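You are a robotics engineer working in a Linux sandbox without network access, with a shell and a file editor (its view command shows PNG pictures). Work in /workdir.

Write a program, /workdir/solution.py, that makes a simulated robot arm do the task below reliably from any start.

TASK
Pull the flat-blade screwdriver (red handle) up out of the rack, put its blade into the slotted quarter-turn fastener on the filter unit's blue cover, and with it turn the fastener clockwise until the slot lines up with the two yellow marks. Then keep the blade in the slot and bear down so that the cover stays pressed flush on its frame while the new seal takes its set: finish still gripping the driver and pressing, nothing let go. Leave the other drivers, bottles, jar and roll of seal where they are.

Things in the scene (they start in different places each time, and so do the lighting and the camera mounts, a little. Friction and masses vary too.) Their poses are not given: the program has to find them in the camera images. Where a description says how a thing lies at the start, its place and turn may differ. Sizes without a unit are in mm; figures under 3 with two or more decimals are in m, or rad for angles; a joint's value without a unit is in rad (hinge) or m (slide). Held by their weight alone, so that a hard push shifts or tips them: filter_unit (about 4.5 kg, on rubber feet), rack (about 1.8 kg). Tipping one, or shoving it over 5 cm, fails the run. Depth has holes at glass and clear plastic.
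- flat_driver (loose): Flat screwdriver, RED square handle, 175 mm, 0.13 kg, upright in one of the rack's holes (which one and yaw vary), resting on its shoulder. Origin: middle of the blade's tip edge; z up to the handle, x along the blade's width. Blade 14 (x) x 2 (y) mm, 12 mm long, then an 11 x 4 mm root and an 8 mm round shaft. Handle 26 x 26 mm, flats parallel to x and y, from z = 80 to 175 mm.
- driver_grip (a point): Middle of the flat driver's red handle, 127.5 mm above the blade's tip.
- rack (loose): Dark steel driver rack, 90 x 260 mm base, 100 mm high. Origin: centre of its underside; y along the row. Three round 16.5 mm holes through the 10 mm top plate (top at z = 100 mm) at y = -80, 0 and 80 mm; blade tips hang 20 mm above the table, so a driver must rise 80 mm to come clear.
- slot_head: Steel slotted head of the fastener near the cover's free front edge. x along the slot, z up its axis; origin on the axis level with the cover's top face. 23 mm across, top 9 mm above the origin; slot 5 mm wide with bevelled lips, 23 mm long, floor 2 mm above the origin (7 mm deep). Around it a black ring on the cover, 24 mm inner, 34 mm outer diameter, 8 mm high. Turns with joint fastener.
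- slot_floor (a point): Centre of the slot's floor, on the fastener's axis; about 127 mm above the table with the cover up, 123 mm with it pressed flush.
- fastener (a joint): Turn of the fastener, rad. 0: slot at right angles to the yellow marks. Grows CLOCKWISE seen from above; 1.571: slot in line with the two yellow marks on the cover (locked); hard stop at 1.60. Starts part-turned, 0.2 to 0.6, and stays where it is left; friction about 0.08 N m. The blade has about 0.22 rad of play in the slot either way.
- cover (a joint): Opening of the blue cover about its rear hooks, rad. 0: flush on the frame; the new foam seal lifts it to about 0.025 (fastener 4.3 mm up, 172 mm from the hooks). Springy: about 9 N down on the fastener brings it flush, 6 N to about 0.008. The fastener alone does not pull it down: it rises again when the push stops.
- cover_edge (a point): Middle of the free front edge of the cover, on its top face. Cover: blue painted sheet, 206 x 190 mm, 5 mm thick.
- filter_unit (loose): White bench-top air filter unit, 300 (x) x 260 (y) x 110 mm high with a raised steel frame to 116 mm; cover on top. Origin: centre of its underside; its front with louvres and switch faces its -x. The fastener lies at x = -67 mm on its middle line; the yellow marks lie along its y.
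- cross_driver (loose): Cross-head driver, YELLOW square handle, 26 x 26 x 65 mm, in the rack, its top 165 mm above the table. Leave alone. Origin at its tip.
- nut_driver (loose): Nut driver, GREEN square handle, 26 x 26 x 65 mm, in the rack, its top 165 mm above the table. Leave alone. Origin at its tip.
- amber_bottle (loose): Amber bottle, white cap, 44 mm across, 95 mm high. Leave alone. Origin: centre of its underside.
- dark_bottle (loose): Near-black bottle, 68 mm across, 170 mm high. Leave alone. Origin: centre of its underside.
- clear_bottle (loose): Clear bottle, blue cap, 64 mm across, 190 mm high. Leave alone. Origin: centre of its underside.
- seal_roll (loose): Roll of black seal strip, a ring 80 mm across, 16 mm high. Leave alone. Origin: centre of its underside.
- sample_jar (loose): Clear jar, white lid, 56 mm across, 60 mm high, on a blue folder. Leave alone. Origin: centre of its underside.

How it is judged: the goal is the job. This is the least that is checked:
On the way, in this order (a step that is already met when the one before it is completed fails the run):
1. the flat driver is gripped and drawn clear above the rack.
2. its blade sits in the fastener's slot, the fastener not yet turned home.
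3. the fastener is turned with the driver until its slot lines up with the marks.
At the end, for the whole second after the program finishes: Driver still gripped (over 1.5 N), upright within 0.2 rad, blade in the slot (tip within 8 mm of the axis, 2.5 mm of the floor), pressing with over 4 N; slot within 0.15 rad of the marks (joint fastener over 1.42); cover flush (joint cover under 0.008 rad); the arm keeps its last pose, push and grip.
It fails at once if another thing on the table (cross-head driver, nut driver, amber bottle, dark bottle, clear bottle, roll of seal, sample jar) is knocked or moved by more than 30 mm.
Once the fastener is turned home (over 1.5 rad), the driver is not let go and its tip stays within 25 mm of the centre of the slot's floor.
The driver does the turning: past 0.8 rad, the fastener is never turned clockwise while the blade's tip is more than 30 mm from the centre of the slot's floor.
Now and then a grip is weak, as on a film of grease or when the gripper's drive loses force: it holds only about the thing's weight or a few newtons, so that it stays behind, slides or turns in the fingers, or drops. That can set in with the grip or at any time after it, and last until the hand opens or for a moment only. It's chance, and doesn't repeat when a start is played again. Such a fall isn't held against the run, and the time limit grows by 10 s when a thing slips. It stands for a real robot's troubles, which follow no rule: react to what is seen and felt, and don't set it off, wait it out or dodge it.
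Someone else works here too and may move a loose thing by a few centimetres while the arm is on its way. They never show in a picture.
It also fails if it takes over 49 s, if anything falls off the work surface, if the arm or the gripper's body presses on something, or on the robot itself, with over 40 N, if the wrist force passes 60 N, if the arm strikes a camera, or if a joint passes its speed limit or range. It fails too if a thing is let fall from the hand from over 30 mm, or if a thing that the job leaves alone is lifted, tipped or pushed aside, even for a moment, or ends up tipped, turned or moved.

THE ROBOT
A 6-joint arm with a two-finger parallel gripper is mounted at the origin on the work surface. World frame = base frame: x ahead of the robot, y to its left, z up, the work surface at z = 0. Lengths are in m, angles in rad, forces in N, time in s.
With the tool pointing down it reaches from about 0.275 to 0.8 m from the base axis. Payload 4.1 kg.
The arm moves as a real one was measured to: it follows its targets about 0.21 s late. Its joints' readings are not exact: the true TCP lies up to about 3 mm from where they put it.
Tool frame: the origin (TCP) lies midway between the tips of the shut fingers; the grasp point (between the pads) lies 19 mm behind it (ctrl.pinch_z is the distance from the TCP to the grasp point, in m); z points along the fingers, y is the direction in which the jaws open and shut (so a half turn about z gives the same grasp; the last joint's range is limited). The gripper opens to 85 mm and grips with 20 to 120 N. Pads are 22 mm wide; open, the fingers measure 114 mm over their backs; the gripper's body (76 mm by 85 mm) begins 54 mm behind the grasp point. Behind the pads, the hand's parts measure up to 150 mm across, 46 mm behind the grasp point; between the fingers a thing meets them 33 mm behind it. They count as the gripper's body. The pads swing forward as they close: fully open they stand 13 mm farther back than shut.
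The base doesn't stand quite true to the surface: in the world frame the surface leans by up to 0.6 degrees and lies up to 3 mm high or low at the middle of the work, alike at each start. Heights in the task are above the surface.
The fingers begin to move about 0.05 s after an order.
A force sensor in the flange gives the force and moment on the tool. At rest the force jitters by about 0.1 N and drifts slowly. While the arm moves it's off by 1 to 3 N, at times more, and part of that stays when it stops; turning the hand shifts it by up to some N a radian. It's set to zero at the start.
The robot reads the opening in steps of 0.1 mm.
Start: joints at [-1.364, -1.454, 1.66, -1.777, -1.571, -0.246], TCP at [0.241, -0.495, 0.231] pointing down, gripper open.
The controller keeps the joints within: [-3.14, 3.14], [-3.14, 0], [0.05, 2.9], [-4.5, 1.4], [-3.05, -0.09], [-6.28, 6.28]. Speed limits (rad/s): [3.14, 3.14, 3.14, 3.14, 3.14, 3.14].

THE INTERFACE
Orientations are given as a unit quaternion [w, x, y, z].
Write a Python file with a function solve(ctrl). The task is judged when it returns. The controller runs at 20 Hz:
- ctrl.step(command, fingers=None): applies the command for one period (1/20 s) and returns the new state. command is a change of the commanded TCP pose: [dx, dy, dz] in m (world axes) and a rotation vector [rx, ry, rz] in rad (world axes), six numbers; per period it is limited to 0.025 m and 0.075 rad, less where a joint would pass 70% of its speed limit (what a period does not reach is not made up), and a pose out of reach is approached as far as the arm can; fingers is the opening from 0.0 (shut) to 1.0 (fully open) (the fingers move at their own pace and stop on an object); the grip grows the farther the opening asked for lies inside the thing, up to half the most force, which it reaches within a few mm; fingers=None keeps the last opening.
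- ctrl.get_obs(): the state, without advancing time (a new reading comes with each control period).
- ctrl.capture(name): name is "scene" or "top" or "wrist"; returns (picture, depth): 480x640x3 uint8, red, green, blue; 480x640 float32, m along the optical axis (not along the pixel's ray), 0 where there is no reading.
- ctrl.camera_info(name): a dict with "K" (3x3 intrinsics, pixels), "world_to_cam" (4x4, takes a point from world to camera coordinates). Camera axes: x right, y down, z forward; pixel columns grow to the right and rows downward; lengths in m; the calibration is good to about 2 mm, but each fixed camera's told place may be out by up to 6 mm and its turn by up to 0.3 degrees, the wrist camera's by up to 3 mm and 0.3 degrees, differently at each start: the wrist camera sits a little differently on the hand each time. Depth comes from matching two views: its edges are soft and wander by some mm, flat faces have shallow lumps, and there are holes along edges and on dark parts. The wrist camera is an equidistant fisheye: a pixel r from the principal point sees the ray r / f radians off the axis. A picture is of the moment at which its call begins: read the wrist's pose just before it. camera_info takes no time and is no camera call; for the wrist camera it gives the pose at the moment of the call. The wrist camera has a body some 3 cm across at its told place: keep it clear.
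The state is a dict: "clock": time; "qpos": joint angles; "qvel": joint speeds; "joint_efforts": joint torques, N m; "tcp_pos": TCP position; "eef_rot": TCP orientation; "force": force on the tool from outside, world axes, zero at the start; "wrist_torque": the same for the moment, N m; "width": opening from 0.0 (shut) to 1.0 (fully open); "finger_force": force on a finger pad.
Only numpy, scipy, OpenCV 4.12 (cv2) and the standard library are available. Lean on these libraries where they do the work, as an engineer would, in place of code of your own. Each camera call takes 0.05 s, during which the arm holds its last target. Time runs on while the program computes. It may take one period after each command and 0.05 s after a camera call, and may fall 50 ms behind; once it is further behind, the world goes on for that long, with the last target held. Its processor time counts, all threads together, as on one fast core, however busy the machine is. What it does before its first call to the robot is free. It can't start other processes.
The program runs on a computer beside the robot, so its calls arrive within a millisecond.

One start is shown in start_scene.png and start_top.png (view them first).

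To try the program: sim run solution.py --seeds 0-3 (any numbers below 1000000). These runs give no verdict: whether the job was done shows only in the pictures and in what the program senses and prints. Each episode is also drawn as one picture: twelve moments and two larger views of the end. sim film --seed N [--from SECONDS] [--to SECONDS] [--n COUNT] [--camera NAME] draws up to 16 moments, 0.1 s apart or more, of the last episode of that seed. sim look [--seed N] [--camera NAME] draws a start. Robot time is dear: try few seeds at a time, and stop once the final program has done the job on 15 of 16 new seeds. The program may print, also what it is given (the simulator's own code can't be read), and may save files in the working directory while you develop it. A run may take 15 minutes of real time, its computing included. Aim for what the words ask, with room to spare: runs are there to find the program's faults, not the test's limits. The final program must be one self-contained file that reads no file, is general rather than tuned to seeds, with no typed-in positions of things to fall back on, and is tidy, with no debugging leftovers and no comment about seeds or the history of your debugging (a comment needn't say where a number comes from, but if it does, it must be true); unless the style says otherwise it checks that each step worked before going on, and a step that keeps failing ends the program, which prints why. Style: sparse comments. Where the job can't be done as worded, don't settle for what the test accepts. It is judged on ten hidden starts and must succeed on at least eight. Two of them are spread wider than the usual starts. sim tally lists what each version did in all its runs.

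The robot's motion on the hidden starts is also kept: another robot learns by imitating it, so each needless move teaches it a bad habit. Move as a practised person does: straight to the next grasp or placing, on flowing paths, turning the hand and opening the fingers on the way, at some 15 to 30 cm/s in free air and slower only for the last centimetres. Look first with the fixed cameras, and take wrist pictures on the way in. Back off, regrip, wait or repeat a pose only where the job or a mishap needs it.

View /workdir/start_scene.png

View /workdir/start_top.png

```bash
cd /workdir; ls -la; sim --help; sim run --help; sim look --help; sim film --help; nproc; python3 -c "import numpy, scipy, cv2; print(numpy.__version__, scipy.__version__, cv2.__version__)"; python3 -c "import matplotlib"
```

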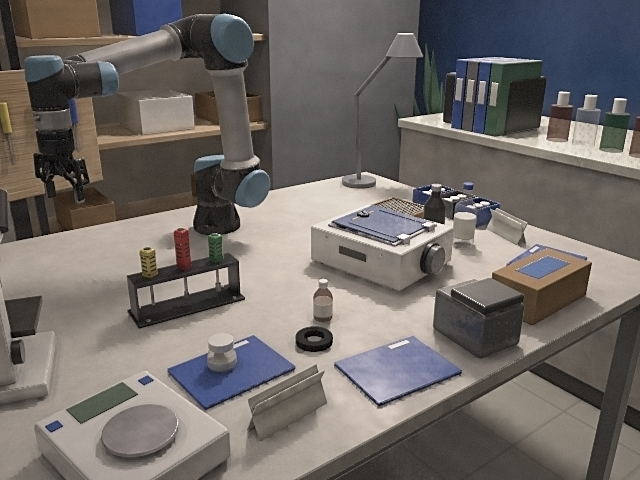

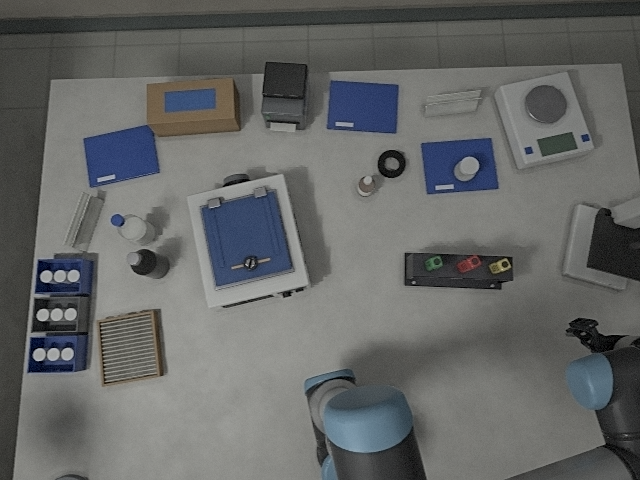

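```text
total 888
drwxr-xr-x  3 agent agent   4096 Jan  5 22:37 .
drwxr-xr-x 23 root  root    4096 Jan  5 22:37 ..
drwxr-xr-x  2 agent agent   4096 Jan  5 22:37 pics
-rw-r--r--  1 agent agent 461990 Jan  1  1970 start_scene.png
-rw-r--r--  1 agent agent 430799 Jan  1  1970 start_top.png
usage: sim [-h] {run,look,film,tally} ...

positional arguments:
  {run,look,film,tally}

options:
  -h, --help            show this help message and exit
usage: sim run [-h] [--seeds SEEDS] [--film] program

positional arguments:
  program

options:
  -h, --help     show this help message and exit
  --seeds SEEDS
  --film
usage: sim look [-h] [--seed SEED] [--camera CAMERA]

options:
  -h, --help       show this help message and exit
  --seed SEED
  --camera CAMERA
usage: sim film [-h] [--seed SEED] [--from START] [--to STOP] [--n N]
                [--camera CAMERA]

options:
  -h, --help       show this help message and exit
  --seed SEED
  --from START
  --to STOP
  --n N
  --camera CAMERA
4
2.3.5 1.16.1 4.12.0
Traceback (most recent call last):
  File "<string>", line 1, in <module>
    import matplotlib
ModuleNotFoundError: No module named 'matplotlib'
```

```bash
cd /workdir; mkdir -p data; cat > probe.py <<'E'
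import numpy as np, pickle, os, glob
def solve(ctrl):
    d={'obs':ctrl.get_obs()}
    for n in ('scene','top','wrist'):
        d[n]=(ctrl.camera_info(n),)+tuple(ctrl.capture(n))
    k=len(glob.glob('/workdir/data/p*.pkl'))
    import time
    fn='/workdir/data/p%d.pkl'%int(d['top'][1].astype(int).sum()%100000)
    pickle.dump(d,open(fn,'wb'))
    np.set_printoptions(precision=4,suppress=True)
    print(fn,d['obs'],ctrl.pinch_z,[a for a in dir(ctrl) if a[0]!='_'])
    for n in ('scene','top','wrist'): print(n,d[n][0]['K'],np.linalg.inv(d[n][0]['world_to_cam']),d[n][0].keys())
E
time sim run probe.py --seeds 0-5; ls data pics
```

```text
seed 0: ran (1.45 s)
  peaks (forces smoothed over 0.04 s; joint_speed as a share of its limit): {'wrist_N': 0.02, 'joint_speed': 0.0}
  printed:
    /workdir/data/p68590.pkl {'clock': 0.0, 'qpos': array([-1.3641, -1.4535,  1.66  , -1.7773, -1.5708, -0.2461]), 'qvel': array([ 0.0003, -0.0004, -0.0014, -0.0005, -0.0017, -0.0002]), 'joint_efforts': array([  0.0463, -27.6704, -22.685 ,  -2.5486,   0.0011,   0.0129]), 'tcp_pos': array([ 0.2406, -0.4946,  0.2313]), 'eef_rot': array([-0.    ,  0.8478, -0.5303, -0.    ]), 'force': array([0., 0., 0.]), 'wrist_torque': array([-0.    , -0.0005,  0.0003]), 'finger_force': 0.0, 'width': 1.0000819672131147} 0.0187 ['Unreachable', 'camera_info', 'capture', 'get_obs', 'pinch_z', 'step']
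    scene [[576.8787   0.     321.6115]
     [  0.     576.8787 235.6804]
     [  0.       0.       1.    ]] [[ 0.608   0.3125 -0.7299  1.6125]
     [ 0.7939 -0.2344  0.561  -0.7854]
     [ 0.0042 -0.9206 -0.3906  0.6845]
     [ 0.      0.      0.      1.    ]] dict_keys(['K', 'world_to_cam'])
    top [[459.8364   0.     319.1094]
     [  0.     459.8364 236.5281]
     [  0.       0.       1.    ]] [[-0.0261 -0.98    0.1973  0.3152]
     [-0.9996  0.027   0.0018  0.0286]
     [-0.0071 -0.1971 -0.9803  1.2265]
     [ 0.      0.      0.      1.    ]] dict_keys(['K', 'world_to_cam'])
    wrist [[371.6483   0.     319.3238]
     [  0.     371.6483 238.9712]
     [  0.       0.       1.    ]] [[-0.8992 -0.4209 -0.1199  0.2607]
     [-0.4376  0.865   0.2454 -0.5604]
     [ 0.0004  0.2731 -0.962   0.3748]
     [ 0.      0.      0.      1.    ]] dict_keys(['K', 'world_to_cam'])
seed 1: ran (1.45 s)
  peaks (forces smoothed over 0.04 s; joint_speed as a share of its limit): {'wrist_N': 0.02, 'joint_speed': 0.0}
  printed:
    /workdir/data/p48904.pkl {'clock': 0.0, 'qpos': array([-1.3641, -1.4535,  1.66  , -1.7773, -1.5708, -0.2461]), 'qvel': array([-0.0006,  0.0002, -0.0012,  0.    ,  0.0008,  0.0009]), 'joint_efforts': array([  0.0532, -27.7125, -22.6691,  -2.5439,   0.0365,   0.0299]), 'tcp_pos': array([ 0.2406, -0.4946,  0.2313]), 'eef_rot': array([ 0.    ,  0.8478, -0.5303,  0.    ]), 'force': array([0., 0., 0.]), 'wrist_torque': array([0.006 , 0.004 , 0.0023]), 'finger_force': 0.0, 'width': 1.0000819672131147} 0.0187 ['Unreachable', 'camera_info', 'capture', 'get_obs', 'pinch_z', 'step']
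    scene [[576.8787   0.     321.6115]
     [  0.     576.8787 235.6804]
     [  0.       0.       1.    ]] [[ 0.6178  0.2955 -0.7287  1.6151]
     [ 0.7863 -0.2208  0.5771 -0.8066]
     [ 0.0096 -0.9295 -0.3688  0.646 ]
     [ 0.      0.      0.      1.    ]] dict_keys(['K', 'world_to_cam'])
    top [[459.8364   0.     319.1094]
     [  0.     459.8364 236.5281]
     [  0.       0.       1.    ]] [[-0.0407 -0.9779  0.2051  0.2978]
     [-0.9991  0.0428  0.0056  0.0391]
     [-0.0143 -0.2047 -0.9787  1.2477]
     [ 0.      0.      0.      1.    ]] dict_keys(['K', 'world_to_cam'])
    wrist [[371.6483   0.     319.3238]
     [  0.     371.6483 238.9712]
     [  0.       0.       1.    ]] [[-0.8992 -0.4209 -0.1199  0.2607]
     [-0.4376  0.865   0.2454 -0.5604]
     [ 0.0004  0.2731 -0.962   0.3748]
     [ 0.      0.      0.      1.    ]] dict_keys(['K', 'world_to_cam'])
seed 2: ran (1.45 s)
  peaks (forces smoothed over 0.04 s; joint_speed as a share of its limit): {'wrist_N': 0.02, 'joint_speed': 0.0}
  printed:
    /workdir/data/p46862.pkl {'clock': 0.0, 'qpos': array([-1.3641, -1.4535,  1.66  , -1.7773, -1.5708, -0.2461]), 'qvel': array([-0.0008, -0.0006,  0.0007,  0.0005,  0.0001, -0.0012]), 'joint_efforts': array([  0.0464, -27.7407, -22.6862,  -2.5493,   0.004 ,  -0.023 ]), 'tcp_pos': array([ 0.2406, -0.4945,  0.2313]), 'eef_rot': array([-0.    ,  0.8478, -0.5303, -0.    ]), 'force': array([0., 0., 0.]), 'wrist_torque': array([-0.0001,  0.0009,  0.0007]), 'finger_force': 0.0, 'width': 1.0000819672131147} 0.0187 ['Unreachable', 'camera_info', 'capture', 'get_obs', 'pinch_z', 'step']
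    scene [[576.8787   0.     321.6115]
     [  0.     576.8787 235.6804]
     [  0.       0.       1.    ]] [[ 0.6042  0.2973 -0.7393  1.6317]
     [ 0.7965 -0.2506  0.5502 -0.7792]
     [-0.0217 -0.9213 -0.3882  0.6702]
     [ 0.      0.      0.      1.    ]] dict_keys(['K', 'world_to_cam'])
    top [[459.8364   0.     319.1094]
     [  0.     459.8364 236.5281]
     [  0.       0.       1.    ]] [[-0.108  -0.9737  0.2006  0.3093]
     [-0.9942  0.1062 -0.0197  0.056 ]
     [-0.0021 -0.2016 -0.9795  1.253 ]
     [ 0.      0.      0.      1.    ]] dict_keys(['K', 'world_to_cam'])
    wrist [[371.6483   0.     319.3238]
     [  0.     371.6483 238.9712]
     [  0.       0.       1.    ]] [[-0.8992 -0.4209 -0.1199  0.2607]
     [-0.4376  0.865   0.2454 -0.5604]
     [ 0.0004  0.2731 -0.962   0.3748]
     [ 0.      0.      0.      1.    ]] dict_keys(['K', 'world_to_cam'])
seed 3: ran (1.45 s)
  peaks (forces smoothed over 0.04 s; joint_speed as a share of its limit): {'wrist_N': 0.02, 'joint_speed': 0.0}
  printed:
    /workdir/data/p24394.pkl {'clock': 0.0, 'qpos': array([-1.3641, -1.4535,  1.66  , -1.7773, -1.5708, -0.2461]), 'qvel': array([-0.001 ,  0.0006, -0.    ,  0.0008, -0.0009, -0.0009]), 'joint_efforts': array([  0.0196, -27.7882, -22.6935,  -2.5133,   0.0191,  -0.0046]), 'tcp_pos': array([ 0.2406, -0.4946,  0.2313]), 'eef_rot': array([-0.    ,  0.8478, -0.5303,  0.    ]), 'force': array([0., 0., 0.]), 'wrist_torque': array([-0.0048,  0.0007,  0.0036]), 'finger_force': 0.0, 'width': 1.0000819672131147} 0.0187 ['Unreachable', 'camera_info', 'capture', 'get_obs', 'pinch_z', 'step']
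    scene [[576.8787   0.     321.6115]
     [  0.     576.8787 235.6804]
     [  0.       0.       1.    ]] [[ 0.6049  0.3085 -0.7341  1.631 ]
     [ 0.7963 -0.2403  0.5551 -0.7946]
     [-0.0051 -0.9204 -0.391   0.6714]
     [ 0.      0.      0.      1.    ]] dict_keys(['K', 'world_to_cam'])
    top [[459.8364   0.     319.1094]
     [  0.     459.8364 236.5281]
     [  0.       0.       1.    ]] [[ 0.023  -0.985   0.1708  0.3223]
     [-0.9997 -0.0208  0.0151  0.0392]
     [-0.0113 -0.1711 -0.9852  1.2538]
     [ 0.      0.      0.      1.    ]] dict_keys(['K', 'world_to_cam'])
    wrist [[371.6483   0.     319.3238]
     [  0.     371.6483 238.9712]
     [  0.       0.       1.    ]] [[-0.8992 -0.4209 -0.1199  0.2607]
     [-0.4376  0.865   0.2454 -0.5604]
     [ 0.0004  0.2731 -0.962   0.3748]
     [ 0.      0.      0.      1.    ]] dict_keys(['K', 'world_to_cam'])
seed 4: ran (1.45 s)
  peaks (forces smoothed over 0.04 s; joint_speed as a share of its limit): {'wrist_N': 0.02, 'joint_speed': 0.0}
  printed:
    /workdir/data/p37018.pkl {'clock': 0.0, 'qpos': array([-1.3641, -1.4535,  1.66  , -1.7773, -1.5708, -0.2461]), 'qvel': array([-0.0005,  0.0003, -0.0005, -0.0005, -0.0012,  0.0001]), 'joint_efforts': array([  0.0408, -27.7656, -22.6936,  -2.5366,  -0.0247,  -0.0175]), 'tcp_pos': array([ 0.2406, -0.4946,  0.2313]), 'eef_rot': array([-0.    ,  0.8478, -0.5303, -0.    ]), 'force': array([0., 0., 0.]), 'wrist_torque': array([ 0.0008, -0.0016,  0.0074]), 'finger_force': 0.0, 'width': 1.0000819672131147} 0.0187 ['Unreachable', 'camera_info', 'capture', 'get_obs', 'pinch_z', 'step']
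    scene [[576.8787   0.     321.6115]
     [  0.     576.8787 235.6804]
     [  0.       0.       1.    ]] [[ 0.601   0.2936 -0.7434  1.6285]
     [ 0.7992 -0.2323  0.5543 -0.7696]
     [-0.01   -0.9273 -0.3742  0.6712]
     [ 0.      0.      0.      1.    ]] dict_keys(['K', 'world_to_cam'])
    top [[459.8364   0.     319.1094]
     [  0.     459.8364 236.5281]
     [  0.       0.       1.    ]] [[ 0.0893 -0.9745  0.206   0.2989]
     [-0.996  -0.087   0.0202  0.026 ]
     [-0.0018 -0.207  -0.9783  1.251 ]
     [ 0.      0.      0.      1.    ]] dict_keys(['K', 'world_to_cam'])
    wrist [[371.6483   0.     319.3238]
     [  0.     371.6483 238.9712]
     [  0.       0.       1.    ]] [[-0.8992 -0.4209 -0.1199  0.2607]
     [-0.4376  0.865   0.2454 -0.5604]
     [ 0.0004  0.2731 -0.962   0.3748]
     [ 0.      0.      0.      1.    ]] dict_keys(['K', 'world_to_cam'])
seed 5: ran (1.45 s)
  peaks (forces smoothed over 0.04 s; joint_speed as a share of its limit): {'wrist_N': 0.02, 'joint_speed': 0.0}
  printed:
    /workdir/data/p41689.pkl {'clock': 0.0, 'qpos': array([-1.3641, -1.4535,  1.66  , -1.7773, -1.5708, -0.2461]), 'qvel': array([-0.    ,  0.0013, -0.0008, -0.0011, -0.0002, -0.0003]), 'joint_efforts': array([  0.044 , -27.8243, -22.7257,  -2.5218,  -0.0333,   0.015 ]), 'tcp_pos': array([ 0.2406, -0.4946,  0.2313]), 'eef_rot': array([ 0.    ,  0.8478, -0.5303,  0.    ]), 'force': array([0., 0., 0.]), 'wrist_torque': array([-0.0071, -0.0025, -0.0006]), 'finger_force': 0.0, 'width': 1.0000819672131147} 0.0187 ['Unreachable', 'camera_info', 'capture', 'get_obs', 'pinch_z', 'step']
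    scene [[576.8787   0.     321.6115]
     [  0.     576.8787 235.6804]
     [  0.       0.       1.    ]] [[ 0.6078  0.3125 -0.7301  1.6188]
     [ 0.7939 -0.2163  0.5683 -0.7976]
     [ 0.0196 -0.925  -0.3795  0.6703]
     [ 0.      0.      0.      1.    ]] dict_keys(['K', 'world_to_cam'])
    top [[459.8364   0.     319.1094]
     [  0.     459.8364 236.5281]
     [  0.       0.       1.    ]] [[-0.1102 -0.9749  0.1933  0.3077]
     [-0.9939  0.1095 -0.0143  0.051 ]
     [-0.0072 -0.1937 -0.981   1.2388]
     [ 0.      0.      0.      1.    ]] dict_keys(['K', 'world_to_cam'])
    wrist [[371.6483   0.     319.3238]
     [  0.     371.6483 238.9712]
     [  0.       0.       1.    ]] [[-0.8992 -0.4209 -0.1199  0.2607]
     [-0.4376  0.865   0.2454 -0.5604]
     [ 0.0004  0.2731 -0.962   0.3748]
     [ 0.      0.      0.      1.    ]] dict_keys(['K', 'world_to_cam'])
6 run
data:
p24394.pkl
p37018.pkl
p41689.pkl
p46862.pkl
p48904.pkl
p68590.pkl

pics:

real	0m12.998s
user	0m0.034s
sys	0m0.008s
```

```bash
cd /workdir; cat > v.py <<'E'
import pickle,glob,cv2,numpy as np
fs=['68590','48904','46862','24394','37018','41689']
D=[pickle.load(open(f'data/p{f}.pkl','rb')) for f in fs]
if __name__=='__main__':
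    im=np.vstack([np.hstack([d['top'][1] for d in D[i:i+3]]) for i in (0,3)])
    cv2.imwrite('a.png',im[...,::-1])
    d=D[0]
    def dv(z,a,b): 
        c=cv2.applyColorMap(np.clip((z-a)/(b-a)*255,0,255).astype(np.uint8),cv2.COLORMAP_TURBO); c[z==0]=0; return c
    im=np.vstack([np.hstack([d['wrist'][1][...,::-1],dv(d['wrist'][2],0.05,0.6)]),np.hstack([dv(d['top'][2],1.0,1.4),dv(d['scene'][2],0.9,2)])])
    cv2.imwrite('b.png',im)
E
python3 v.py
```

View /workdir/a.png

View /workdir/b.png

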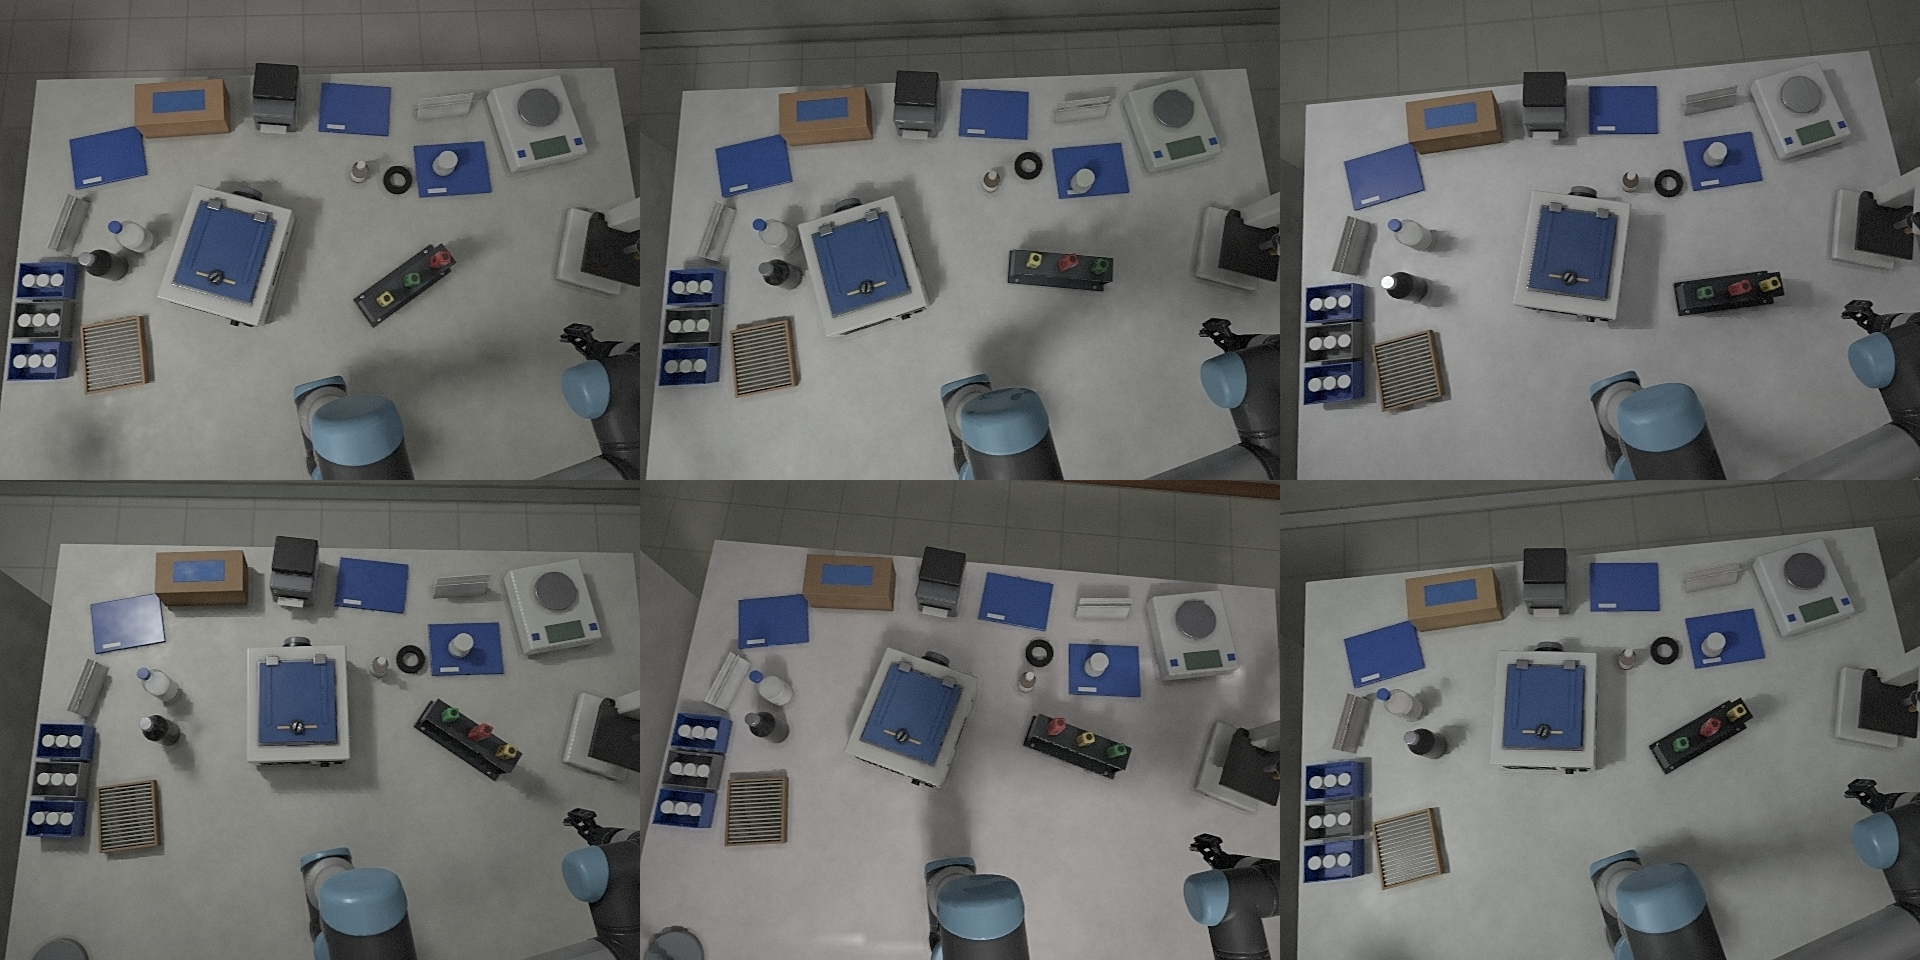

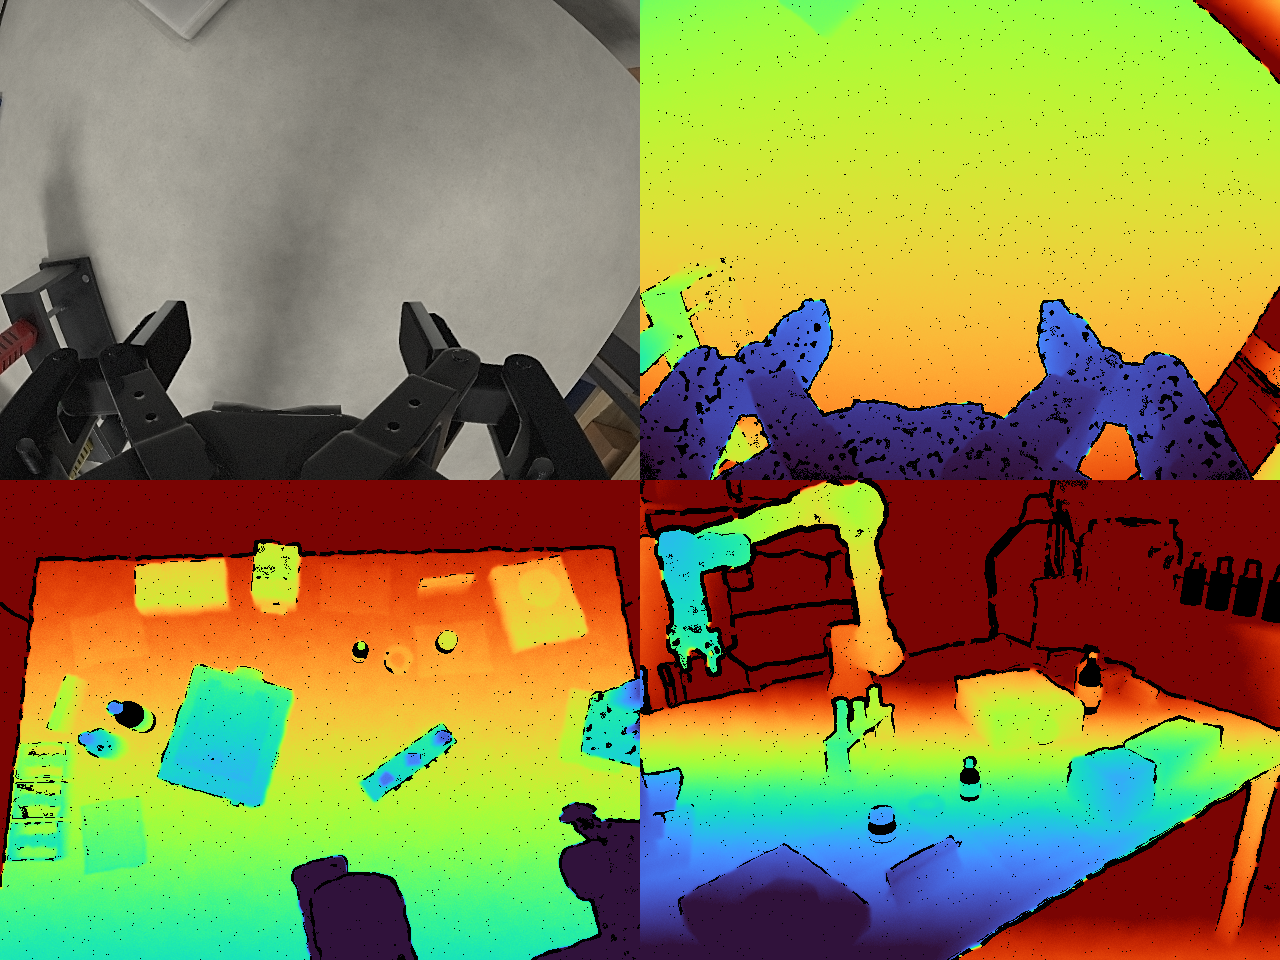

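```bash
cd /workdir; cat > v2.py <<'E'
from v import *
from scipy.spatial.transform import Rotation as R
np.set_printoptions(precision=4,suppress=True)
pts=[((440,260),(215,276)),((430,262),(227,287)),((460,287),(288,276)),((481,252),(297,247)),((418,246),(262,255)),((432,247),(262,251))]
rows=[[],[]]
for d,p in zip(D,pts):
    for i,(x,y) in enumerate(p):
        rows[i].append(cv2.resize(d['top'][1][y-25:y+25,x-25:x+25,::-1],(300,300),interpolation=cv2.INTER_CUBIC))
cv2.imwrite('a.png',np.vstack([np.hstack(r) for r in rows]))
o=D[0]['obs'];T=np.eye(4);T[:3,:3]=R.from_quat(o['eef_rot'],scalar_first=True).as_matrix();T[:3,3]=o['tcp_pos']
print(T);print(np.linalg.inv(T)@np.linalg.inv(D[0]['wrist'][0]['world_to_cam']))
for d in D:
    o=d['obs'];T=np.eye(4);T[:3,:3]=R.from_quat(o['eef_rot'],scalar_first=True).as_matrix();T[:3,3]=o['tcp_pos']
    print((np.linalg.inv(T)@np.linalg.inv(d['wrist'][0]['world_to_cam']))[:3,3])
cv2.imwrite('b.png',np.vstack([np.hstack([d['wrist'][1][240:,:,::-1] for d in D[i:i+2]]) for i in (0,2,4)]))
E
python3 v2.py
```

View /workdir/a.png

View /workdir/b.png

```text
[[ 0.4375 -0.8992 -0.      0.2406]
 [-0.8992 -0.4375  0.     -0.4946]
 [-0.      0.     -1.      0.2313]
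 [ 0.      0.      0.      1.    ]]
[[ 0.0001 -0.962  -0.2731  0.068 ]
 [ 1.      0.      0.0005  0.0108]
 [-0.0004 -0.2731  0.962  -0.1435]
 [ 0.      0.      0.      1.    ]]
[ 0.068   0.0108 -0.1435]
[ 0.068   0.0108 -0.1435]
[ 0.068   0.0108 -0.1435]
[ 0.068   0.0108 -0.1435]
[ 0.068   0.0108 -0.1435]
[ 0.068   0.0108 -0.1435]
```

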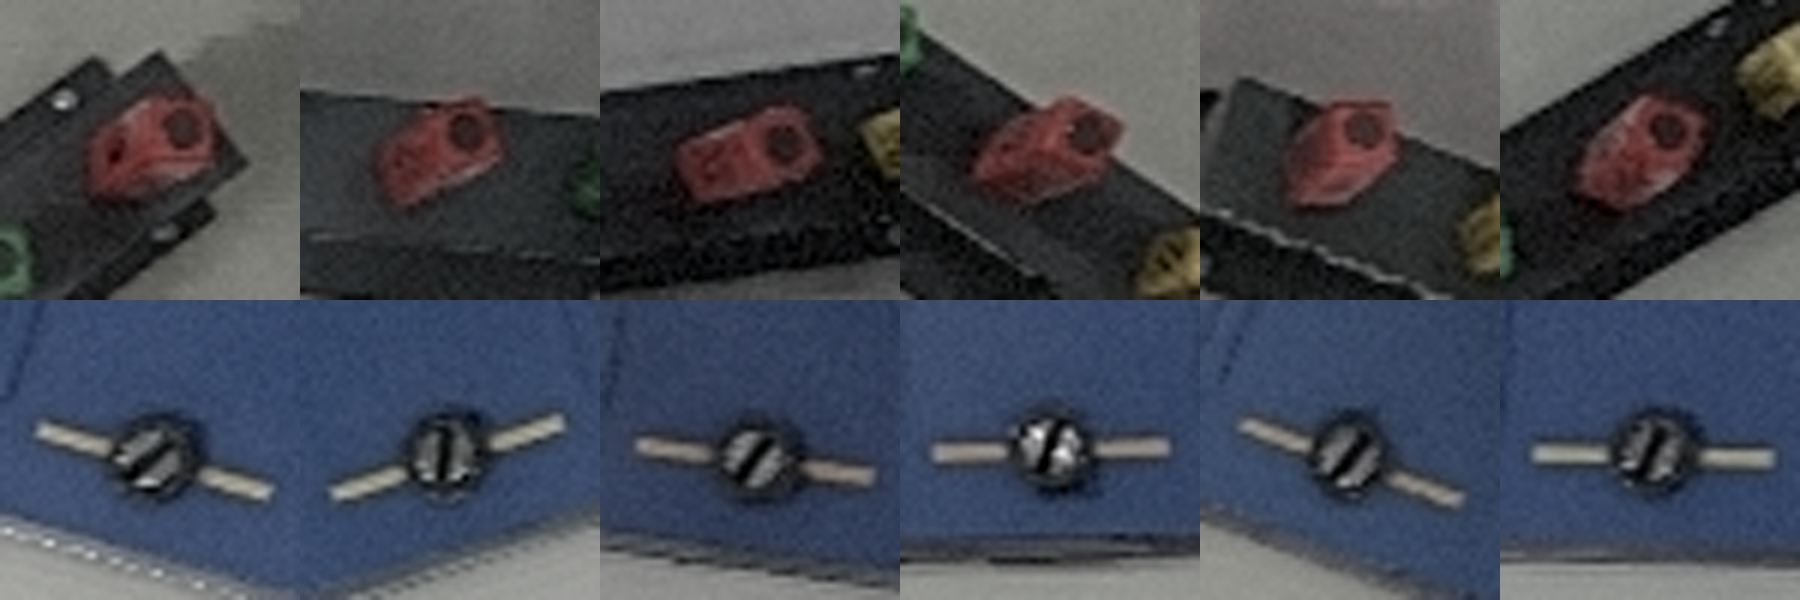

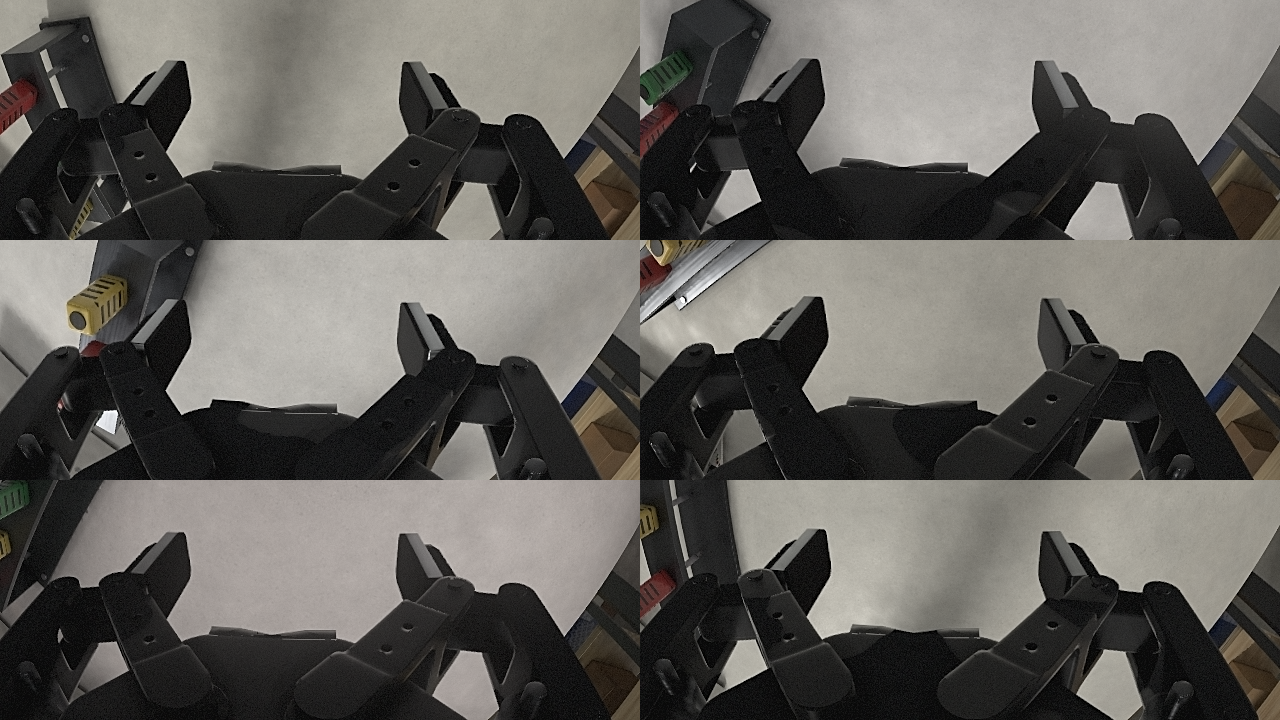

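```bash
cd /workdir; cat > v3.py <<'E'
from v import *
np.set_printoptions(precision=4,suppress=True)
def cloud(info,z):
    K=info['K'];T=np.linalg.inv(info['world_to_cam'])
    v,u=np.mgrid[:480,:640]
    P=np.stack([(u-K[0,2])/K[0,0]*z,(v-K[1,2])/K[1,1]*z,z],-1)
    return P@T[:3,:3].T+T[:3,3]
out=[]
for d in D:
    info,im,z=d['top'];P=cloud(info,z)
    h=cv2.cvtColor(im,cv2.COLOR_RGB2HSV)
    red=((h[...,0]<7)|(h[...,0]>172))&(h[...,1]>110)&(h[...,2]>50)&(z>0)&(P[...,2]>.16)&(P[...,2]<.22)
    c=np.median(P[red],0)
    blue=(abs(h[...,0].astype(int)-110)<12)&(h[...,1]>70)&(P[...,2]>.11)&(P[...,2]<.14)&(z>0)
    print(red.sum(),c,P[red][:,2].max(),blue.sum(),np.median(P[blue],0))
    info,im,z=d['scene']
    q=info['K']@(info['world_to_cam']@[c[0],c[1],.1,1])[:3];x,y=(q[:2]/q[2]).astype(int)
    out.append(cv2.resize(im[y-50:y+50,x-20:x+20,::-1],None,fx=8,fy=8,interpolation=cv2.INTER_CUBIC))
cv2.imwrite('a.png',np.hstack(out))
E
python3 v3.py
```

View /workdir/a.png

```text
52 [ 0.4663 -0.2458  0.1836] 0.193328667102457 6167 [0.5077 0.2606 0.1199]
38 [ 0.4517 -0.2052  0.1812] 0.19429382006810392 6042 [0.4793 0.2965 0.1226]
62 [ 0.3732 -0.2749  0.1846] 0.1965807514924407 5871 [0.5107 0.0995 0.1261]
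68 [ 0.4795 -0.3233  0.1851] 0.19965138500217217 5698 [0.557  0.1122 0.1252]
42 [ 0.5249 -0.1795  0.1798] 0.1882790143613451 5431 [0.5337 0.1682 0.1169]
57 [ 0.4618 -0.2179  0.1853] 0.1960693567552445 5938 [0.5712 0.1667 0.1224]
```

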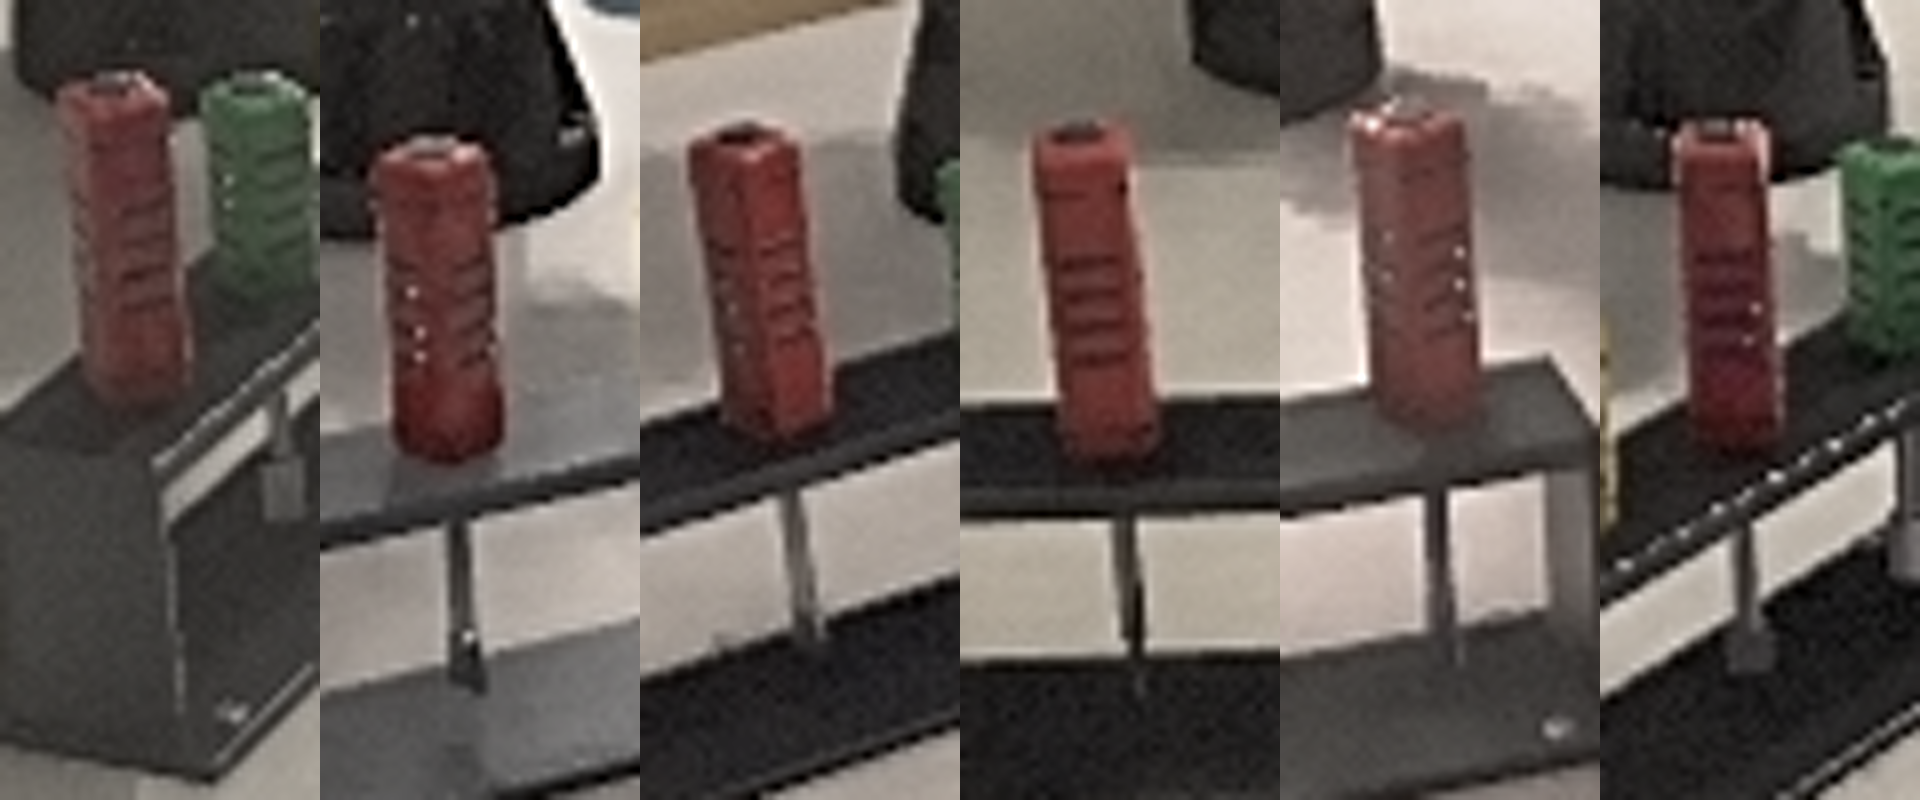

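```bash
cd /workdir; cat > probe2.py <<'E'
import numpy as np, pickle, cv2
from scipy.spatial.transform import Rotation as R
np.set_printoptions(precision=4,suppress=True)
def cloud(info,z,fish=False):
    K=info['K'];T=np.linalg.inv(info['world_to_cam'])
    v,u=np.mgrid[:480,:640]
    x,y=(u-K[0,2])/K[0,0],(v-K[1,2])/K[1,1]
    if fish:
        r=np.hypot(x,y)+1e-9; s=np.tan(r)/r; x=x*s;y=y*s
    P=np.stack([x*z,y*z,z],-1)
    return P@T[:3,:3].T+T[:3,3]
def down(yaw): return R.from_euler('z',yaw)*R.from_euler('x',np.pi)
def redm(im):
    h=cv2.cvtColor(im,cv2.COLOR_RGB2HSV)
    return ((h[...,0]<7)|(h[...,0]>172))&(h[...,1]>100)&(h[...,2]>40)
def solve(ctrl):
    o=ctrl.get_obs(); S={'p':o['tcp_pos'].copy()}
    M=R.from_quat(o['eef_rot'],scalar_first=True).as_matrix(); S['yaw']=np.arctan2(M[1,0],M[0,0])
    log=[];pics=[]
    def snap(tag,n='wrist'):
        o=ctrl.get_obs();i=ctrl.camera_info(n);im,z=ctrl.capture(n);pics.append((tag,n,o,i,im,z));return i,im,z
    def move(p,yaw,T,f=None,wait=8):
        p0,y0=S['p'].copy(),S['yaw'];n=int(T*20)
        for k in range(1,n+1+wait):
            s=min(k/n,1);s=s*s*(3-2*s);q=p0+(np.array(p)-p0)*s;y=y0+(yaw-y0)*s
            o=ctrl.step([*(q-S['p']),0,0,y-S['yaw']],f);S['p']=q;S['yaw']=y;log.append((q,y,o))
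    i,im,z=snap('top','top');P=cloud(i,z);key=int(im.astype(int).sum()%100000)
    c=np.median(P[redm(im)&(P[...,2]>.16)&(P[...,2]<.22)&(z>0)],0)
    h=cv2.cvtColor(im,cv2.COLOR_RGB2HSV)
    blue=((abs(h[...,0].astype(int)-110)<12)&(h[...,1]>70)&(P[...,2]>.105)&(P[...,2]<.14)&(z>0)).astype(np.uint8)
    n,l,st,_=cv2.connectedComponentsWithStats(blue);m=l==1+st[1:,4].argmax()
    (cx,cy),_,a=cv2.minAreaRect(P[m][:,:2].astype(np.float32));a=(np.radians(a)+np.pi/4)%(np.pi/2)-np.pi/4
    F=np.array([cx-.07*np.cos(a),cy-.07*np.sin(a)])
    y=S['yaw']
    move([(c[0]+.24)/2,(c[1]-.49)/2,.28],y,1,.7);snap('half')
    move([c[0],c[1],.28],y,1);i,im,z=snap('above')
    for zz in (.22,.205):
        P=cloud(i,z,True);m=redm(im)&(z>0)&(np.hypot(P[...,0]-c[0],P[...,1]-c[1])<.06)
        top=np.percentile(P[m][:,2],90);Q=P[m&(P[...,2]>top-.005)]
        (cx,cy),wh,b=cv2.minAreaRect(Q[:,:2].astype(np.float32));b=np.radians(b)
        y=y+(b-y+np.pi/4)%(np.pi/2)-np.pi/4
        print(c,cx,cy,top,wh,y)
        move([cx,cy,zz],y,1);i,im,z=snap('near')
    move([cx,cy,top-.045],y,.8);snap('pre')
    move(S['p'],y,.6,0.);snap('grip')
    move([cx,cy,top+.07],y,1);snap('lift');snap('lift','scene')
    move([(cx+F[0])/2,(cy+F[1])/2,.33],y,1);snap('mid');snap('mid','scene')
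    move([*F,.32],a-.4,1.5);snap('f1')
    move([*F,.28],a-.4,.7);snap('f2');snap('f2','scene')
    move([*F,.28],a-.4-1.57,1.8);snap('f3')
    pickle.dump((log,pics),open('/workdir/data/q%d.pkl'%key,'wb'));print(key)
E
sim run probe2.py --seeds 0-3; ls pics
```

```text
seed 0: ran (17.85 s)
  peaks (forces smoothed over 0.04 s; joint_speed as a share of its limit): {'wrist_N': 3.82, 'joint_speed': 0.41}
  printed:
    [ 0.4687 -0.2475  0.1846] 0.4671575129032135 -0.25391659140586853 0.19710862131897064 (0.025689590722322464, 0.024521732702851295) -1.6273259156734632
    [ 0.4687 -0.2475  0.1846] 0.46769198775291443 -0.2538447082042694 0.1963850824740663 (0.026015497744083405, 0.024499204009771347) -1.6397775253501292
    68811
seed 1: ran (17.85 s)
  peaks (forces smoothed over 0.04 s; joint_speed as a share of its limit): {'wrist_N': 2.38, 'joint_speed': 0.41}
  printed:
    [ 0.4522 -0.2068  0.1849] 0.4623861610889435 -0.2218511402606964 0.19583486815251563 (0.024262405931949615, 0.02509983815252781) -1.2669299460224779
    [ 0.4522 -0.2068  0.1849] 0.46255916357040405 -0.22154593467712402 0.19514775199618678 (0.024402916431427002, 0.02645684964954853) -1.304602473525764
    55637
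seed 2: ran (17.85 s)
  peaks (forces smoothed over 0.04 s; joint_speed as a share of its limit): {'wrist_N': 3.85, 'joint_speed': 0.41}
  printed:
    [ 0.3725 -0.2764  0.1914] 0.36906030774116516 -0.2861839830875397 0.1942009553518594 (0.024647468701004982, 0.02596024051308632) -1.2859384247504866
    [ 0.3725 -0.2764  0.1914] 0.36957353353500366 -0.28569480776786804 0.1939720187516582 (0.02478196658194065, 0.02592376433312893) -1.314790962197594
    46224
seed 3: ran (17.85 s)
  peaks (forces smoothed over 0.04 s; joint_speed as a share of its limit): {'wrist_N': 2.17, 'joint_speed': 0.41}; upsets: ['filter_unit was moved 25 mm at 13.9 s']
  printed:
    [ 0.4802 -0.3233  0.1886] 0.48545849323272705 -0.3305109739303589 0.19588995576183632 (0.025083860382437706, 0.024128403514623642) -0.49293806828432585
    [ 0.4802 -0.3233  0.1886] 0.48455357551574707 -0.3298453092575073 0.1956818955643323 (0.024779191240668297, 0.026299962773919106) -0.4828406264322629
    24588
seed 0 drawn, picture: /workdir/pics/film_10_0.png
seed 1 drawn, picture: /workdir/pics/film_10_1.png
seed 2 drawn, picture: /workdir/pics/film_10_2.png
seed 3 drawn, picture: /workdir/pics/film_10_3.png
4 run
film_10_0.png
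film_10_1.png
film_10_2.png
film_10_3.png
```

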